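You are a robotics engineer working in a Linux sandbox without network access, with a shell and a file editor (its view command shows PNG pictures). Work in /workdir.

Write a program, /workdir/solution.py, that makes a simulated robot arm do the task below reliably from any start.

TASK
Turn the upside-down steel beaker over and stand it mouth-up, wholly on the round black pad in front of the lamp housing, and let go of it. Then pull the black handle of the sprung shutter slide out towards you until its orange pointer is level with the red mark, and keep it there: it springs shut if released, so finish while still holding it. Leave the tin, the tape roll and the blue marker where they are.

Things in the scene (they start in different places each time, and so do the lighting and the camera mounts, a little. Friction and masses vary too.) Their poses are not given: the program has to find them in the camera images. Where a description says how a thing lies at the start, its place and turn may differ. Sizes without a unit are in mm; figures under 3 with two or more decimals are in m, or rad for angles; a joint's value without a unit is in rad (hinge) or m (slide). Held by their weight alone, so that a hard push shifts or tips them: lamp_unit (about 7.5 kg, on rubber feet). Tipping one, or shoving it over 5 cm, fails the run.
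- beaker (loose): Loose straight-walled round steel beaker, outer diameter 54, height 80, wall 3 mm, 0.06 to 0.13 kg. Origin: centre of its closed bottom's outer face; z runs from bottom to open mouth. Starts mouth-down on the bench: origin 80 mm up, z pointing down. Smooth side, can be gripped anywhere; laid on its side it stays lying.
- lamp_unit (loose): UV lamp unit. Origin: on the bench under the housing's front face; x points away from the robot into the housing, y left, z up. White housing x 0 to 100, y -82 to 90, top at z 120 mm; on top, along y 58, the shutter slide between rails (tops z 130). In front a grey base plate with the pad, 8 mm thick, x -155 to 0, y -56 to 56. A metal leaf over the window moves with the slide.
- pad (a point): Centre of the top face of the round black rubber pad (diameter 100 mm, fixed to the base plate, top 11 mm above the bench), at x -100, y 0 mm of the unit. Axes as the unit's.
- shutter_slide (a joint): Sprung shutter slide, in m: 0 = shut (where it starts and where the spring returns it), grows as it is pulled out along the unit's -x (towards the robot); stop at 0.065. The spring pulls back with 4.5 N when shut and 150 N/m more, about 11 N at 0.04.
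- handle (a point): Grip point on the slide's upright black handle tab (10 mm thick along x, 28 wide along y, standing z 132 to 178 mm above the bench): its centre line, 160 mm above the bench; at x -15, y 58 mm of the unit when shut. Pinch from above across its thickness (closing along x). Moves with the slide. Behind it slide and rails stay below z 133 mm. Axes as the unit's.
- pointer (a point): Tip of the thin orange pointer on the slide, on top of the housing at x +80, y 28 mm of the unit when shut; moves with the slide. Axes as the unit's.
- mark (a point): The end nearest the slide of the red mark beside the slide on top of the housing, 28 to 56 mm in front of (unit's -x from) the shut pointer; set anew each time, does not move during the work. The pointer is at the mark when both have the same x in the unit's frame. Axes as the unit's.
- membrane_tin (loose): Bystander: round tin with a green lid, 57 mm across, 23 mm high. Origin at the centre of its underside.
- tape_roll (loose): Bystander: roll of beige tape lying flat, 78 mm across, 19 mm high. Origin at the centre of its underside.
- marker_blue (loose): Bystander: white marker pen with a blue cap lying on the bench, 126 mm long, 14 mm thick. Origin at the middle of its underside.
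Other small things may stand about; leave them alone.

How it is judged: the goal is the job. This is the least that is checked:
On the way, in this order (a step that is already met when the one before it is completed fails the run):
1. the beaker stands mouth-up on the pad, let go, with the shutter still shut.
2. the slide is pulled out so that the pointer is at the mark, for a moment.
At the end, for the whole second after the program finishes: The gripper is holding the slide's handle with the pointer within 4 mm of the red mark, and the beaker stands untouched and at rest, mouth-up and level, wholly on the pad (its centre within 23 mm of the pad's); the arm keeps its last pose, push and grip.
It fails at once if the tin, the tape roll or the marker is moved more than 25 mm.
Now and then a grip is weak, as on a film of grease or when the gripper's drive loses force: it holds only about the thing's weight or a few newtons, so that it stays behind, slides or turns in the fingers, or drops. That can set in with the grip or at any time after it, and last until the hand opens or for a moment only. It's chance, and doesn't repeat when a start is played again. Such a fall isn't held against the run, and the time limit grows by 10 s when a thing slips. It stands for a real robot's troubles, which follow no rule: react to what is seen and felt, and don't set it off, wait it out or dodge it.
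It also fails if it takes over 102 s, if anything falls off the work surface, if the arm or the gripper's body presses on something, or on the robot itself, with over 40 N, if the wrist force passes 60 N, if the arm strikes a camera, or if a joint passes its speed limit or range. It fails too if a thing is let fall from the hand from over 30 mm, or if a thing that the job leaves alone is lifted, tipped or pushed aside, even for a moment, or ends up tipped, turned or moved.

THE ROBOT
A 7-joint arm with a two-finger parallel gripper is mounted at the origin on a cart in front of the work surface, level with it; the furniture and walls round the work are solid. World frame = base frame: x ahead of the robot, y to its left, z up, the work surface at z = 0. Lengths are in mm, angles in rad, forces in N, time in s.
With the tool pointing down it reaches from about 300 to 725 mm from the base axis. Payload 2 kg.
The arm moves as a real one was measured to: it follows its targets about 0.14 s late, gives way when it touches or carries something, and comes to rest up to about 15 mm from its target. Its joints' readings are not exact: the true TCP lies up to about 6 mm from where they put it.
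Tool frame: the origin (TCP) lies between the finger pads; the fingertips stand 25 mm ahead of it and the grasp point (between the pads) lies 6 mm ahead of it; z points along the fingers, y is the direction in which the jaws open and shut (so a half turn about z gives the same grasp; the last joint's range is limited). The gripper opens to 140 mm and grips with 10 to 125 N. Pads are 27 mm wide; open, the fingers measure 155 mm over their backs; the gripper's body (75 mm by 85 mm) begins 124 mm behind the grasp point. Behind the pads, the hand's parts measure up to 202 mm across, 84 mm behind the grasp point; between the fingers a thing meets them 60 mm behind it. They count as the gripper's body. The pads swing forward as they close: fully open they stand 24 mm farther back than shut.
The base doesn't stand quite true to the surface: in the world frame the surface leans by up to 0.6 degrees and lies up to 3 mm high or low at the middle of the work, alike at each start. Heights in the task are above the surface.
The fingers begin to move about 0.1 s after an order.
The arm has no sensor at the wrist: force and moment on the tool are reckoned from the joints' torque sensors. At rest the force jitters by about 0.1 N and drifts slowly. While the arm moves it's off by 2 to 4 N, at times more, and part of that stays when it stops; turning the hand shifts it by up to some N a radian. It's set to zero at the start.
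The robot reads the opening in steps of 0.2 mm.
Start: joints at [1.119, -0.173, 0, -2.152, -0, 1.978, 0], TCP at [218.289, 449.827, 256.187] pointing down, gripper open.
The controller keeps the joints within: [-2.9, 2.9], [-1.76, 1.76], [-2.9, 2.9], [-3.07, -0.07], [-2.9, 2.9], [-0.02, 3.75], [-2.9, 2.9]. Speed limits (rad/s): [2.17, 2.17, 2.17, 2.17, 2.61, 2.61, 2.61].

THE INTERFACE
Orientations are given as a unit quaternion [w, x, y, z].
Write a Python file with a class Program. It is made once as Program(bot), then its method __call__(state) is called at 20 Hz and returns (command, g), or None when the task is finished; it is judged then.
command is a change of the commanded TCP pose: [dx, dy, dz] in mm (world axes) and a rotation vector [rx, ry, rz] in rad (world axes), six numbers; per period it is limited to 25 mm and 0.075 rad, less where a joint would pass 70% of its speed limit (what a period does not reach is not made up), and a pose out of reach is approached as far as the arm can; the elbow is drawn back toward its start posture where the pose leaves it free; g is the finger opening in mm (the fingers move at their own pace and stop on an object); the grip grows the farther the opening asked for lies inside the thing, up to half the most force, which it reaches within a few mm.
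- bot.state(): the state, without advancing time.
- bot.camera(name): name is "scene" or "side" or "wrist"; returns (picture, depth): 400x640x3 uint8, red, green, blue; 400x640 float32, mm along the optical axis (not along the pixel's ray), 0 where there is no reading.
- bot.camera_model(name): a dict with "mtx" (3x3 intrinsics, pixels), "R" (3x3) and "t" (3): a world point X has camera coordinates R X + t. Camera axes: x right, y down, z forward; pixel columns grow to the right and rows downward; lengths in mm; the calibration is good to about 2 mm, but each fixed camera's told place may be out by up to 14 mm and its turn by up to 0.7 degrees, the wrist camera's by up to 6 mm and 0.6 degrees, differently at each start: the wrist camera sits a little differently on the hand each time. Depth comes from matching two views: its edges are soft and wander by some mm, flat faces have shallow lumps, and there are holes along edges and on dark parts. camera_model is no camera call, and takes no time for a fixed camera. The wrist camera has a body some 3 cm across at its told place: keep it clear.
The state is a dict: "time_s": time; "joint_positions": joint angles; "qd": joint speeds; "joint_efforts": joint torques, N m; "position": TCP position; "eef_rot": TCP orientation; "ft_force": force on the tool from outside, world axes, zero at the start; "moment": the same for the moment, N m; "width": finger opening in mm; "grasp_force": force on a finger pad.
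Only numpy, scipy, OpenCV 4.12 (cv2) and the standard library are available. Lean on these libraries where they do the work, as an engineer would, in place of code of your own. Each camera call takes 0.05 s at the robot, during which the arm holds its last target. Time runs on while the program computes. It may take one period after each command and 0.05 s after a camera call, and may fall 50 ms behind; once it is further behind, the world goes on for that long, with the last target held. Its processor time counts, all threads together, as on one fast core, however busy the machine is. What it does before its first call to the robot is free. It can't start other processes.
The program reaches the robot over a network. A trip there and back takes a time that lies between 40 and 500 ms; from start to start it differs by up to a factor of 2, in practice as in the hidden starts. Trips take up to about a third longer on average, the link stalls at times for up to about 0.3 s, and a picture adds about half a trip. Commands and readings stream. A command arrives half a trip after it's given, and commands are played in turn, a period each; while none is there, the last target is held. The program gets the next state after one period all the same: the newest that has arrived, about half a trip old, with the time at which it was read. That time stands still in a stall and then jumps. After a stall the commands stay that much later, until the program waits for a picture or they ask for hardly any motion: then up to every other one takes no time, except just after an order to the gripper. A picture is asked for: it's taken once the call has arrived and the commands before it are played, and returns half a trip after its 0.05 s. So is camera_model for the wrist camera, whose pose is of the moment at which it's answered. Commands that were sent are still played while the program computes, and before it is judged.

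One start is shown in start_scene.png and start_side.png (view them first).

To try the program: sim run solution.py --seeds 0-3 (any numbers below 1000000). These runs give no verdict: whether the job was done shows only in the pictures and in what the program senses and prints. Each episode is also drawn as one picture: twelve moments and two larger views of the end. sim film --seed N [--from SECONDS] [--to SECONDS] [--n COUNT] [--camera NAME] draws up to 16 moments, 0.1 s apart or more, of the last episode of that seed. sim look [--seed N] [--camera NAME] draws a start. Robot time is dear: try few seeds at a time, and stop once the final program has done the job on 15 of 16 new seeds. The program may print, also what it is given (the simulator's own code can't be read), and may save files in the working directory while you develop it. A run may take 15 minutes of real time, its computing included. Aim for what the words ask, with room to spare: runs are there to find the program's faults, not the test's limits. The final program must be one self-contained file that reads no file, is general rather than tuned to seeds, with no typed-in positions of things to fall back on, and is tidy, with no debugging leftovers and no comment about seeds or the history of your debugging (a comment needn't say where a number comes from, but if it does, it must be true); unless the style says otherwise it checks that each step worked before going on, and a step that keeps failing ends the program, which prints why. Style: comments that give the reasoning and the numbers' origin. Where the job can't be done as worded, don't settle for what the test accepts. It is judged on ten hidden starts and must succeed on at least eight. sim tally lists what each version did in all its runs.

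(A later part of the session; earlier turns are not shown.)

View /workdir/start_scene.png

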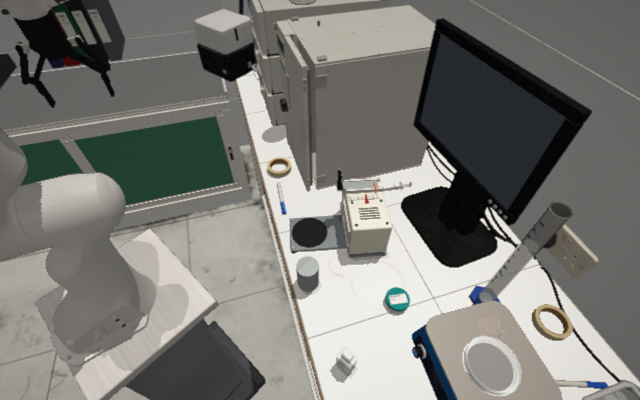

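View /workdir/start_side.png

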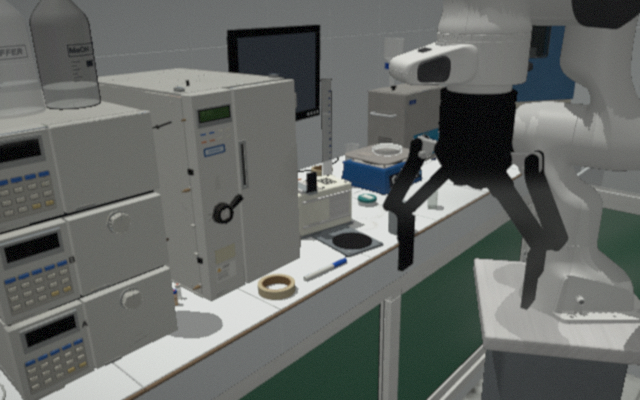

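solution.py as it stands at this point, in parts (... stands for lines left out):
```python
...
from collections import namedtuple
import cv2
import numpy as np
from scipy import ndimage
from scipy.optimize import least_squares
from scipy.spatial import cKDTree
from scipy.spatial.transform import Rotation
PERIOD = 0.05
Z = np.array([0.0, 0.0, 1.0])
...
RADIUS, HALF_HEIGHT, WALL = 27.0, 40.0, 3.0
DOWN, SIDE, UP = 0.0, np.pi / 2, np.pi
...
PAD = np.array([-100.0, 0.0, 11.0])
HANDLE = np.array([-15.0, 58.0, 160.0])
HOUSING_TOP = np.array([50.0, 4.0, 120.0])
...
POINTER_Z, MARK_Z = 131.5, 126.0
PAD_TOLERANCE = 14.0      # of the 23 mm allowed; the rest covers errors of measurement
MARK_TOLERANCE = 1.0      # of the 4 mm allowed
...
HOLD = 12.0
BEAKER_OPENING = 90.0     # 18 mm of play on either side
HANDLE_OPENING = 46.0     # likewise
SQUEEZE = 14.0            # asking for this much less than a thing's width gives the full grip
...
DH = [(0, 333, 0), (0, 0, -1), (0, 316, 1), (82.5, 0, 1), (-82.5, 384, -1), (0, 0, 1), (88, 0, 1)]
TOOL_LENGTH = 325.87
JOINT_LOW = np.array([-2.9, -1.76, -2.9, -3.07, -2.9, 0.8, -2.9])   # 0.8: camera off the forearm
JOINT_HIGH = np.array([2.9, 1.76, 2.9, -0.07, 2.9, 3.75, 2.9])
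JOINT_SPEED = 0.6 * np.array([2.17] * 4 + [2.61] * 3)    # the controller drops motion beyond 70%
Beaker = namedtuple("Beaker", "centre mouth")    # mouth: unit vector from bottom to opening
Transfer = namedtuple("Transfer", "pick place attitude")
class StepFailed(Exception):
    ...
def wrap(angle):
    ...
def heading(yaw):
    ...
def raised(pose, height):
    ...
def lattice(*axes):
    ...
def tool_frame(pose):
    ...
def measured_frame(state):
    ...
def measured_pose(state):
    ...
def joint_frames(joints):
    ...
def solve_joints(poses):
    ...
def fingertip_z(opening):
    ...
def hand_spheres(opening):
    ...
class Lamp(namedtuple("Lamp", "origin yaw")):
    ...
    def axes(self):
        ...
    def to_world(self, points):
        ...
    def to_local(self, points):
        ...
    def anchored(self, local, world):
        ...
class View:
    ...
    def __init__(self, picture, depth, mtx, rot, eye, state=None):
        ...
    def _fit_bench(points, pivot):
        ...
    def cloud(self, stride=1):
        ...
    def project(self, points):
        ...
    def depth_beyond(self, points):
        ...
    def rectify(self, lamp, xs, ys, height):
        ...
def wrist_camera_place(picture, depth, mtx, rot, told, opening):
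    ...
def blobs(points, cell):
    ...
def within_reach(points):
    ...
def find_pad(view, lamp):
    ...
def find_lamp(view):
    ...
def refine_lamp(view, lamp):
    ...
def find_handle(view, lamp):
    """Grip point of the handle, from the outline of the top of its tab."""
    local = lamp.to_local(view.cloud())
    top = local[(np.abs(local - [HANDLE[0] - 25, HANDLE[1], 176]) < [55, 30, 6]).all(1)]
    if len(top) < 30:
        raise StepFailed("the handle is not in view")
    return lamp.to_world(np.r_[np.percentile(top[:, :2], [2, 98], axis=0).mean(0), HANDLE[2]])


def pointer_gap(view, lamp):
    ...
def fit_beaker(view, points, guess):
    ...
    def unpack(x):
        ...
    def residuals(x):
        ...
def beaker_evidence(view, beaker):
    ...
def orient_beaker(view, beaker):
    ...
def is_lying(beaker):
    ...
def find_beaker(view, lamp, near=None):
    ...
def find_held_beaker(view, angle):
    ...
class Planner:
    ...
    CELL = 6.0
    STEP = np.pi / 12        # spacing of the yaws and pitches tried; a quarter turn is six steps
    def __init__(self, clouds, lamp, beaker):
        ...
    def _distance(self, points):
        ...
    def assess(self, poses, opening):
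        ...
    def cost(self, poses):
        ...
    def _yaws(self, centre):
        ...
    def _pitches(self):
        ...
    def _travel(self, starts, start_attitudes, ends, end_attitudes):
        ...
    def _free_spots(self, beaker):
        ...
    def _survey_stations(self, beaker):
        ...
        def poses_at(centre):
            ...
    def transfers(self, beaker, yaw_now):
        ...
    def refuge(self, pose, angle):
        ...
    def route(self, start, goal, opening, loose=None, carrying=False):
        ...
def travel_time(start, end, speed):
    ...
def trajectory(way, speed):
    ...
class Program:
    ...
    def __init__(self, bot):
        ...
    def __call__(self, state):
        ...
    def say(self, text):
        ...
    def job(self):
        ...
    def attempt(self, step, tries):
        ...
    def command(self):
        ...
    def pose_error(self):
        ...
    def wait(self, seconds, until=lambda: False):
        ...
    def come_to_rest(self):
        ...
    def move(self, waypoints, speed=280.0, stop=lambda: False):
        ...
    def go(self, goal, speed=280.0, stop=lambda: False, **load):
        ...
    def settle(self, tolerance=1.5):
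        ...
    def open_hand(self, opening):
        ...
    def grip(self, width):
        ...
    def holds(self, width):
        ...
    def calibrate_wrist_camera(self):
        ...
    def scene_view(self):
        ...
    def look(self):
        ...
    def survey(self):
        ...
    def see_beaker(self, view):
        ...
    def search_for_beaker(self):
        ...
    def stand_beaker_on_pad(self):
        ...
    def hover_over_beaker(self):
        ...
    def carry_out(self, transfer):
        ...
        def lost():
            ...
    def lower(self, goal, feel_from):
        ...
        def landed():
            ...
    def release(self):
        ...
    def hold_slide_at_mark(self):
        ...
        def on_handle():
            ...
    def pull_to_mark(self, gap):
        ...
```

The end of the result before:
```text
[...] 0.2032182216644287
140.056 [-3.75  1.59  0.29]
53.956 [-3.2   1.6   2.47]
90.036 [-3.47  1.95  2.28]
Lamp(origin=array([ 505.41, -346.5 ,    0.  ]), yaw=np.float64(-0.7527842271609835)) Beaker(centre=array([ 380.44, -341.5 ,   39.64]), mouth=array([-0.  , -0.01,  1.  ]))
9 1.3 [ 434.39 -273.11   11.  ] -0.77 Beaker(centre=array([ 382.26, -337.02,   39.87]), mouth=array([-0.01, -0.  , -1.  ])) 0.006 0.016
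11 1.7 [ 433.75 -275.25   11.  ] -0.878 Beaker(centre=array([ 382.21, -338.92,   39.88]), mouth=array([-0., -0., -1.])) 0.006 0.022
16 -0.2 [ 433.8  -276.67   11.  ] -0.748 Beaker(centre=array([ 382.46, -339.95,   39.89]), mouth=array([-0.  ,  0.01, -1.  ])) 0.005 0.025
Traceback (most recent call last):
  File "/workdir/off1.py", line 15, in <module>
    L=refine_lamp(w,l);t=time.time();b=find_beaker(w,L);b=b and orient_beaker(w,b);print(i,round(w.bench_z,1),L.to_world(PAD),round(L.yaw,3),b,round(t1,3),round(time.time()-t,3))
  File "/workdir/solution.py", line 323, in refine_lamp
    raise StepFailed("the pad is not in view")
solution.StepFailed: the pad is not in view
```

```bash
cd /workdir; python3 - <<'E'
s=open('solution.py').read()
s=s.replace('''"""Grip point of the handle, from the outline of the top of its tab."""''','''"""Grip point of the handle; its place along the slide comes from the top of its tab."""''')
s=s.replace("np.r_[np.percentile(top[:, :2], [2, 98], axis=0).mean(0), HANDLE[2]]","np.r_[np.percentile(top[:, 0], [2, 98]).mean(), HANDLE[1:]]")
open('solution.py','w').write(s)
E
cat > dbg_tail.py <<'E'

import pickle, time, traceback
np.set_printoptions(suppress=True,linewidth=200,precision=2)
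_P=Program; _fh=find_held_beaker; _pg=pointer_gap
def find_held_beaker(v,a):
    r=_fh(v,a); print('   held',r and (r.centre,r.mouth,round(float(np.degrees(wrap(np.arctan2(r.mouth[0],r.mouth[2])-a))),1)),v.state['width'],round(v.state['grasp_force'],1)); return r
def pointer_gap(v,l):
    r=_pg(v,l); print('   gap %.2f t %.1f'%(r,v.state['time_s']),v.state['ft_force'],v.state['width'],round(v.state['grasp_force'],1)); return r
class Program(_P):
    def __init__(s,bot):
        s.log=[];s.views=[];_P.__init__(s,bot);s.name='data/r_%d.pkl'%(time.time_ns()//1000);print(s.name)
    def dump(s): pickle.dump((s.log,s.views,s.mount,s.lamp and tuple(s.lamp)),open(s.name,'wb'))
    def __call__(s,st):
        try: r=_P.__call__(s,st)
        except Exception: print(traceback.format_exc()); r=None
        s.log.append((st,raised(s.pose,s.bench_z),s.trim.copy(),s.opening))
        if r is None or len(s.log)%300==0: s.dump()
        return r
    def look(s):
        v=yield from _P.look(s); s.views.append((v.picture,v.depth,v.state)); return v
    def see_beaker(s,v):
        r=_P.see_beaker(s,v); s.say(f'see {r} {s.beaker.centre} {s.beaker.mouth} bench {v.bench_z:.1f}'); return r
    def carry_out(s,t):
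        s.say(f'{t.pick} -> {t.place} {t.attitude:.2f} clr {s.planner.assess(np.array([t.pick,t.place]),90)[:2]}'); yield from _P.carry_out(s,t)
    def settle(s,*a):
        t=s.state['time_s']; yield from _P.settle(s,*a); s.say(f'settled {s.state["time_s"]-t:.1f} {s.pose_error()}')
    def release(s):
        s.say(f'release {s.pose_error()} F {s.state["ft_force"]} z {measured_pose(s.state)[2]-s.bench_z:.1f}'); yield from _P.release(s)
E
cat > r.sh <<'E'
cat solution.py dbg_tail.py > dbg.py; sim run dbg.py --seeds $1
E
sh r.sh 0-1
```

```text
seed 0: ran (49.13 s, 0.23 s of it while the program computed)
  peaks (forces smoothed over 0.04 s; joint_speed as a share of its limit): {'wrist_N': 7.76, 'joint_speed': 0.59}
  printed:
    data/r_1799214505001969.pkl
      4.1 s  see True [ 383.09 -339.67   39.9 ] [ 0.01 -0.   -1.  ] bench 0.8
      6.2 s  see True [ 384.3  -338.11   39.81] [-0. -0. -1.] bench 2.0
      6.2 s  [ 384.3  -338.11   39.81    0.85    0.52] -> [ 353.09 -379.67   27.      1.27   -1.05] -1.57 clr (array([24.28, 25.  ]), array([0.6 , 0.69]))
      9.2 s  settled 2.0 [-1.96  0.69 -0.03 -0.    0.01 -0.  ]
       held (array([-1.68,  0.14, 14.22]), array([-0.5 ,  0.  ,  0.87]), -0.1) 52.48 62.2
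     16.3 s  settled 1.4 [ 2.38 -1.95 -0.52 -0.01 -0.    0.  ]
     18.0 s  release [-0.78  1.08 -8.77  0.01  0.    0.  ] F [-3.97 -1.54  0.54] z 25.5
     20.7 s  see True [ 355.48 -380.5    25.99] [-0.32 -0.95 -0.01] bench 3.3
     24.5 s  see True [ 358.5  -379.01   26.2 ] [-0.29 -0.96 -0.01] bench 3.2
     24.5 s  [ 358.5  -379.01   26.2     1.28    0.52] -> [ 434.45 -274.74   51.      1.53   -1.05] 3.14 clr (array([25., 25.]), array([0.35, 0.66]))
     27.6 s  settled 2.2 [ 0.8   0.21  1.47 -0.    0.   -0.  ]
       held (array([-1.59,  0.18, 13.48]), array([-0.87, -0.01, -0.49]), 0.7) 51.496 63.0
     35.1 s  settled 1.2 [ 2.36  0.43 -0.06 -0.01 -0.01 -0.01]
     36.6 s  release [ -0.69   1.37 -12.1    0.01  -0.    -0.01] F [-4.21 -1.15  4.04] z 53.5
     39.4 s  see False [ 434.45 -274.74   51.  ] [0. 0. 1.] bench 2.7
     39.4 s  trying again: the beaker is not where it was put
     42.4 s  trying again: the beaker is nowhere to be seen
     44.1 s  trying again: the beaker is nowhere to be seen
     45.8 s  trying again: the beaker is nowhere to be seen
     47.6 s  giving up: the beaker is nowhere to be seen
seed 1: ran (47.38 s, 0.18 s of it while the program computed)
  peaks (forces smoothed over 0.04 s; joint_speed as a share of its limit): {'wrist_N': 6.43, 'joint_speed': 0.66}
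  printed:
    data/r_1799214505001820.pkl
      3.9 s  see True [ 336.57 -362.83   40.14] [ 0.01  0.01 -1.  ] bench -1.4
      8.2 s  see True [ 333.3  -366.79   40.34] [-0. -0. -1.] bench -0.4
      8.2 s  [ 333.3  -366.79   40.34   -1.61    0.79] -> [ 386.57 -362.83   27.     -1.28   -0.79] -1.57 clr (array([25., 25.]), array([0.39, 0.54]))
     10.6 s  settled 1.5 [ 0.26 -1.09  1.08 -0.   -0.    0.  ]
       held (array([-0.77,  0.7 , 13.63]), array([-0.7 ,  0.  ,  0.71]), 0.3) 51.824000000000005 63.3
     17.8 s  settled 1.4 [ 0.33  0.77  2.33  0.01 -0.    0.  ]
     19.4 s  release [  2.29  -1.58 -10.27  -0.01  -0.    -0.  ] F [-4.82  0.56  5.54] z 27.9
     21.6 s  see True [ 386.02 -359.95   26.39] [-0.3   0.95 -0.01] bench 3.7
     24.5 s  see True [ 383.75 -361.34   26.45] [-0.3   0.95 -0.01] bench -0.3
     24.5 s  [ 383.75 -361.34   26.45   -1.27    0.52] -> [ 432.16 -228.87   51.     -2.32   -1.05] 3.14 clr (array([25.  , 24.64]), array([0.51, 0.81]))
     27.0 s  settled 1.6 [ 0.92 -0.27 -1.41  0.   -0.    0.  ]
       held (array([-0.83,  0.55, 13.57]), array([-0.87, -0.01, -0.49]), 0.6) 51.66 62.6
     33.9 s  settled 0.8 [ 1.6  -2.4   1.62  0.   -0.02 -0.01]
     35.1 s  release [ 2.82 -2.84 -8.24  0.   -0.   -0.  ] F [-6.62  4.11  6.  ] z 54.0
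     37.6 s  see False [ 432.16 -228.87   51.  ] [-0. -0.  1.] bench 2.2
     37.6 s  trying again: the beaker is not where it was put
     41.0 s  trying again: the beaker is nowhere to be seen
     42.7 s  trying again: the beaker is nowhere to be seen
     44.3 s  trying again: the beaker is nowhere to be seen
     45.8 s  giving up: the beaker is nowhere to be seen
seed 0 drawn, picture: /workdir/pics/film_10_0.png
seed 1 drawn, picture: /workdir/pics/film_10_1.png
2 run
```

View /workdir/pics/film_10_0.png

```bash
cd /workdir; cat > ld.py <<'E'
import pickle,glob,time,sys
from solution import *
np.set_printoptions(suppress=True,linewidth=200,precision=2)
def load(f):
    log,V,mount,lamp=pickle.load(open(f,'rb'));out=[]
    for p,d,st in V:
        tcp,tool=measured_frame(st);out.append(View(p,d,mount[0],tool@mount[1],tcp+tool@mount[2],st))
    return log,out,Lamp(*lamp)
def grid(L,n=3):
    L=L+[L[0]*0]*(-len(L)%n)
    return np.vstack([np.hstack(L[i:i+n]) for i in range(0,len(L),n)])
def hm(v): return cv2.applyColorMap(np.clip(v.points[...,2]*2,0,255).astype(np.uint8),cv2.COLORMAP_TURBO)*v.valid[...,None].astype(np.uint8)
E
python3 - <<'E'
from ld import *
ims=[]
for f in sorted(glob.glob('data/r_*')):
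    log,V,L=load(f)
    ims+=[V[i].picture[...,::-1] for i in(5,6,7)]+[hm(V[i]) for i in (5,6,7)]
    for v in V[6:8]:
        p=v.cloud();p=p[(p[:,2]>27)&(p[:,2]<112)&(np.linalg.norm(p[:,:2]-L.to_world(PAD)[:2],axis=1)<70)]
        for b in blobs(p,4):
            r=cv2.minAreaRect(np.ascontiguousarray(b[:,:2]));top=np.percentile(b[:,2],98);k=fit_beaker(v,b,Beaker(np.r_[r[0],top-40],Z));print(len(b),r,top,k,beaker_evidence(v,k))
cv2.imwrite('pics/a.png',grid(ims))
for st,p,tr,g in log:
    if 15.8<st['time_s']<18.9 or 9.2<st['time_s']<10.8: print(round(st['time_s'],2),p[2].round(1),measured_pose(st)[:3],st['ft_force'],g,round(st['width'],1),round(st['grasp_force'],1))
E
```

View /workdir/pics/a.png

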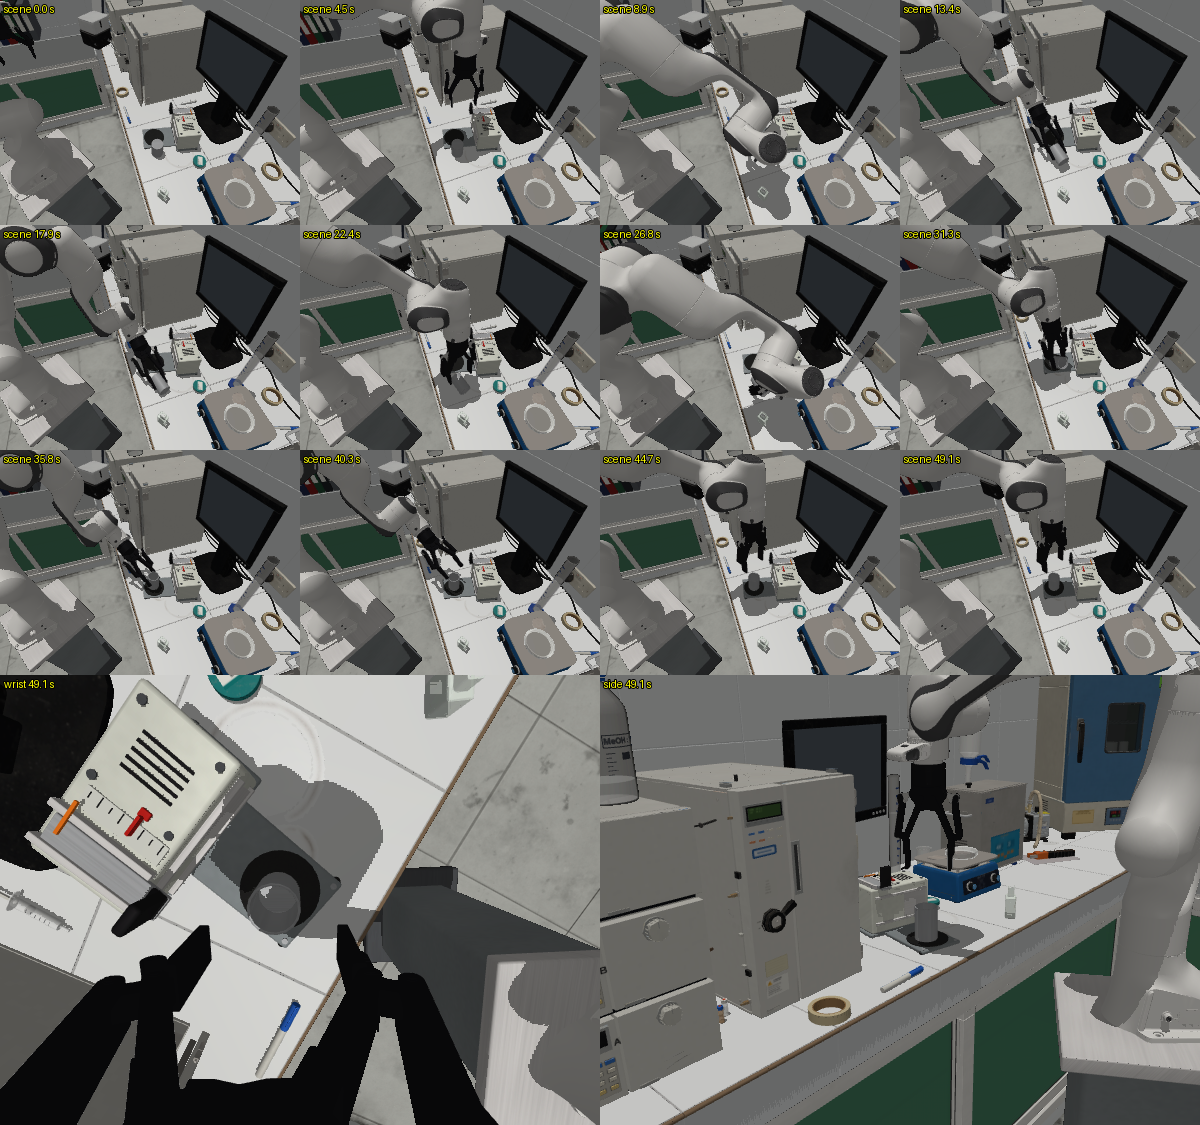

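```text
1489 ((421.3050537109375, -240.50010681152344), (20.913026809692383, 48.09247970581055), 63.1712760925293) 91.11392 Beaker(centre=array([ 429.47, -225.1 ,   60.04]), mouth=array([-0.,  0.,  1.])) 0.65625
1679 ((436.4453125, -212.98805236816406), (22.7497615814209, 50.008087158203125), 63.12409210205078) 90.41951 Beaker(centre=array([ 429.35, -225.52,   59.44]), mouth=array([ 0., -0.,  1.])) 0.7169811320754716
125 ((412.71075439453125, -233.8026580810547), (23.82301902770996, 51.51108169555664), 23.198158264160156) 90.62019 Beaker(centre=array([ 426.96, -227.42,   60.96]), mouth=array([-0.03,  0.01,  1.  ])) 0.3
3010 ((435.8538513183594, -274.7460632324219), (49.523380279541016, 52.87870407104492), 15.803695678710938) 90.35634 Beaker(centre=array([ 435.64, -276.33,   59.24]), mouth=array([-0.,  0.,  1.])) 0.6666666666666666
85 ((443.0049133300781, -256.10723876953125), (14.550230026245117, 42.953086853027344), 70.19889831542969) 90.027626 Beaker(centre=array([ 437.34, -272.36,   63.07]), mouth=array([0.01, 0.  , 1.  ])) 0.25
9.22 43.9 [ 386.2  -338.87   44.1 ] [ 0.31 -0.82  2.12] 74.0 90.0 0.0
9.28 43.9 [ 386.07 -338.95   44.24] [ 0.4  -0.35  2.56] 72.0 90.0 0.0
9.32 43.9 [ 385.96 -339.02   44.35] [ 0.5  -0.44  2.35] 70.0 90.0 0.0
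9.38 43.9 [ 385.86 -339.07   44.41] [ 0.86 -0.37  2.32] 68.0 90.0 0.0
9.43 43.9 [ 385.82 -339.12   44.47] [ 0.59 -0.54  1.96] 66.0 85.9 0.0
9.45 43.9 [ 385.81 -339.14   44.48] [ 0.65 -0.48  1.79] 64.0 80.0 0.0
9.52 43.9 [ 385.81 -339.16   44.5 ] [ 0.66 -0.7   1.9 ] 62.0 72.7 0.0
9.58 43.9 [ 385.84 -339.17   44.51] [ 0.55 -0.64  2.06] 60.0 70.2 0.0
9.63 43.9 [ 385.86 -339.18   44.52] [ 0.6  -0.5   1.96] 58.0 68.2 0.0
9.68 43.9 [ 385.87 -339.19   44.53] [ 0.34 -0.98  2.1 ] 56.0 68.1 0.0
9.72 43.9 [ 385.89 -339.21   44.53] [ 0.49 -0.83  1.98] 54.0 66.1 0.0
9.77 43.9 [ 385.91 -339.23   44.54] [ 0.24 -0.81  2.21] 52.0 64.1 0.0
9.82 43.9 [ 385.94 -339.24   44.55] [ 0.7  -1.02  1.97] 50.0 62.0 0.0
9.88 43.9 [ 385.97 -339.26   44.57] [ 0.64 -1.06  2.01] 48.0 59.2 0.0
9.93 43.9 [ 385.97 -339.24   44.59] [ 0.86 -1.02  2.3 ] 46.0 58.1 0.0
9.97 43.9 [ 385.97 -339.28   44.63] [ 0.27 -1.14  2.46] 44.0 56.1 0.0
10.0 43.9 [ 386.03 -339.33   44.72] [-0.13 -1.32  5.16] 42.0 54.6 9.4
10.08 43.9 [ 386.01 -339.64   45.1 ] [-0.52 -1.34  5.19] 40.0 52.8 53.4
10.12 43.9 [ 386.03 -339.74   45.26] [ 0.59 -0.63  2.19] 40.0 52.5 62.1
10.18 43.9 [ 385.93 -339.83   45.26] [ 0.63 -0.72  1.65] 40.0 52.5 62.2
10.22 43.9 [ 385.91 -339.84   45.25] [ 0.43 -0.63  1.74] 40.0 52.5 62.2
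10.28 43.9 [ 385.95 -339.82   45.26] [ 0.8  -0.61  1.62] 40.0 52.5 62.2
10.33 44.9 [ 385.99 -339.79   45.27] [ 0.64 -0.7   1.7 ] 40.0 52.5 62.2
10.38 47.1 [ 386.05 -339.77   45.29] [ 0.35 -0.79  1.88] 40.0 52.5 62.2
10.43 50.3 [ 386.1  -339.76   45.31] [ 0.59 -0.88  1.63] 40.0 52.5 62.2
10.47 54.6 [ 386.13 -339.76   45.33] [ 0.6  -0.76  1.79] 40.0 52.5 62.2
10.52 58.9 [ 386.15 -339.77   45.34] [ 0.5  -0.43  1.68] 40.0 52.5 62.2
10.56 63.2 [ 386.13 -339.75   45.35] [ 0.33 -0.49  1.91] 40.0 52.5 62.2
10.63 67.5 [ 385.96 -339.76   45.42] [ 0.64 -0.69  1.77] 40.0 52.5 62.2
10.67 70.7 [ 385.87 -339.9    45.65] [ 0.91 -0.56  1.48] 40.0 52.5 62.2
10.73 72.9 [ 385.75 -340.61   46.9 ] [ 0.3  -0.43  1.03] 40.0 52.5 62.2
10.78 74.0 [ 385.77 -341.29   48.39] [ 0.12 -0.38  1.41] 40.0 52.5 62.2
15.82 42.7 [ 348.67 -373.27   41.36] [-2.89 -2.73 -5.21] 40.0 52.5 62.2
15.88 42.7 [ 348.86 -373.45   41.64] [-3.07 -2.52 -4.98] 40.0 52.5 62.2
15.93 42.7 [ 349.12 -373.65   41.96] [-2.8  -1.93 -5.27] 40.0 52.5 62.2
15.98 42.7 [ 349.39 -373.83   42.26] [-2.86 -1.74 -5.47] 40.0 52.5 62.2
16.03 42.7 [ 349.7  -374.01   42.54] [-2.74 -2.14 -5.21] 40.0 52.5 62.2
16.08 42.7 [ 350.02 -374.19   42.77] [-2.83 -2.07 -5.42] 40.0 52.5 62.2
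16.12 42.7 [ 350.24 -374.32   42.9 ] [-3.06 -1.88 -5.39] 40.0 52.5 62.2
16.18 42.7 [ 350.68 -374.58   43.07] [-2.93 -2.1  -5.42] 40.0 52.5 62.2
16.22 42.7 [ 350.9  -374.71   43.11] [-3.02 -1.93 -5.14] 40.0 52.5 62.2
16.28 42.7 [ 351.34 -374.98   43.12] [-3.31 -1.76 -5.29] 40.0 52.5 62.2
16.32 42.5 [ 351.61 -375.15   43.09] [-3.52 -2.07 -4.88] 40.0 52.5 62.2
16.37 42.1 [ 351.86 -375.32   43.04] [-3.52 -2.09 -4.76] 40.0 52.5 62.2
16.4 41.6 [ 352.06 -375.47   42.99] [-3.59 -2.21 -5.18] 40.0 52.5 62.2
16.4 40.9 [ 352.06 -375.47   42.99] [-3.59 -2.21 -5.18] 40.0 52.5 62.2
16.52 40.0 [ 352.59 -375.87   42.7 ] [-2.92 -1.9  -5.15] 40.0 52.5 62.2
16.58 38.9 [ 352.72 -375.98   42.55] [-2.78 -1.84 -5.1 ] 40.0 52.5 62.2
16.62 37.7 [ 352.78 -376.03   42.46] [-2.86 -1.9  -5.06] 40.0 52.5 62.2
16.67 36.4 [ 352.85 -376.06   42.27] [-2.88 -1.7  -5.21] 40.0 52.5 62.2
16.73 35.2 [ 352.89 -376.06   41.93] [-2.91 -1.65 -5.43] 40.0 52.5 62.2
16.78 33.9 [ 352.87 -376.03   41.42] [-2.91 -1.93 -5.46] 40.0 52.5 62.2
16.82 32.7 [ 352.85 -376.     40.92] [-2.56 -1.93 -5.34] 40.0 52.5 62.2
16.87 31.4 [ 352.82 -375.95   40.3 ] [-2.47 -1.85 -5.14] 40.0 52.5 62.2
16.93 30.2 [ 352.75 -375.88   39.07] [-2.11 -2.53 -5.1 ] 40.0 52.5 62.2
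16.98 28.9 [ 352.69 -375.84   38.15] [-2.46 -2.76 -5.23] 40.0 52.5 62.2
17.02 27.7 [ 352.63 -375.78   36.95] [-2.4  -2.72 -4.69] 40.0 52.5 62.2
17.07 26.4 [ 352.55 -375.74   35.67] [-2.1  -1.84 -4.3 ] 40.0 52.5 62.2
17.12 25.2 [ 352.5  -375.71   34.56] [-2.03 -2.35 -4.3 ] 40.0 52.5 62.2
17.18 23.9 [ 352.45 -375.68   32.77] [-2.34 -2.3  -4.81] 40.0 52.5 62.2
17.21 22.7 [ 352.44 -375.67   32.1 ] [-2.21 -2.1  -4.85] 40.0 52.5 62.2
17.27 21.4 [ 352.43 -375.66   30.33] [-1.97 -2.71 -5.03] 40.0 52.5 62.2
17.32 20.2 [ 352.55 -375.82   29.35] [-3.01 -1.23 -0.05] 40.0 52.5 62.5
17.38 19.2 [ 352.98 -376.45   29.44] [-2.46 -2.5  -1.41] 40.0 52.5 62.5
17.41 18.3 [ 353.12 -376.65   29.48] [-2.26 -2.72 -2.38] 40.0 52.5 62.4
17.48 17.6 [ 353.42 -377.     29.43] [-3.21 -2.72 -1.05] 40.0 52.5 62.5
17.53 17.1 [ 353.61 -377.21   29.43] [-3.22 -2.82 -1.04] 40.0 52.5 62.5
17.58 16.8 [ 353.77 -377.39   29.41] [-3.6  -2.43 -0.17] 40.0 52.5 62.6
17.62 16.7 [ 353.88 -377.49   29.41] [-3.67 -2.42 -0.08] 40.0 52.5 62.6
17.68 16.7 [ 354.04 -377.68   29.41] [-4.09 -2.17  0.41] 40.0 52.5 62.7
17.73 16.7 [ 354.16 -377.79   29.41] [-3.99 -1.85  0.63] 40.0 52.5 62.7
17.77 20.7 [ 354.25 -377.87   29.42] [-3.95 -1.61  1.06] 40.0 52.5 62.7
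17.82 20.7 [ 354.33 -377.94   29.44] [-4.35 -1.63  1.3 ] 40.0 52.5 62.7
17.88 20.7 [ 354.44 -378.05   29.47] [-4.3  -1.38  1.08] 40.0 52.5 62.8
17.93 20.7 [ 354.49 -378.09   29.49] [-4.13 -1.28  1.12] 40.0 52.5 62.8
17.98 20.7 [ 354.55 -378.13   29.55] [-3.97 -1.54  0.54] 48.0 52.5 62.7
18.02 20.7 [ 354.61 -378.18   29.69] [-3.15 -2.15 -1.19] 50.0 52.5 62.5
18.06 20.7 [ 354.62 -378.22   29.74] [-3.11 -2.28 -2.22] 52.0 52.5 62.5
18.12 20.7 [ 354.63 -378.23   29.73] [-3.05 -1.83 -1.61] 54.0 52.5 62.5
18.18 20.7 [ 354.67 -378.23   29.75] [-3.06 -1.97 -1.9 ] 56.0 52.5 62.5
18.23 20.7 [ 354.69 -378.24   29.76] [-3.27 -2.21 -1.69] 58.0 52.5 62.5
18.27 20.7 [ 354.71 -378.26   29.77] [-3.24 -1.93 -1.98] 60.0 52.5 62.5
18.32 20.7 [ 354.76 -378.3    29.77] [-3.18 -2.27 -1.79] 62.0 52.5 62.5
18.38 20.7 [ 354.78 -378.35   29.77] [-3.28 -2.11 -1.73] 90.0 52.5 60.5
18.38 20.7 [ 354.78 -378.35   29.77] [-3.28 -2.11 -1.73] 90.0 52.5 60.5
18.48 20.7 [ 354.78 -378.52   28.89] [-1.95 -3.47 -4.4 ] 90.0 55.9 0.1
18.53 20.7 [ 354.91 -378.08   26.95] [-1.59 -3.43 -3.73] 90.0 57.9 0.0
18.55 20.7 [ 354.87 -377.99   26.42] [-2.26 -2.73 -4.16] 90.0 59.4 0.0
18.62 20.7 [ 354.44 -377.76   24.45] [-2.57 -2.7  -5.14] 90.0 61.8 0.0
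18.67 20.7 [ 354.17 -377.73   23.67] [-2.72 -2.56 -4.82] 90.0 67.9 0.0
18.73 20.7 [ 353.96 -377.75   22.92] [-2.9  -2.53 -4.78] 90.0 82.3 0.0
18.77 20.7 [ 353.94 -377.76   22.59] [-2.78 -2.55 -4.95] 90.0 89.4 0.0
18.82 22.0 [ 354.06 -377.77   22.38] [-2.59 -2.76 -4.91] 90.0 90.0 0.0
18.88 24.5 [ 354.23 -377.78   22.36] [-2.59 -2.91 -4.95] 90.0 90.0 0.0
```

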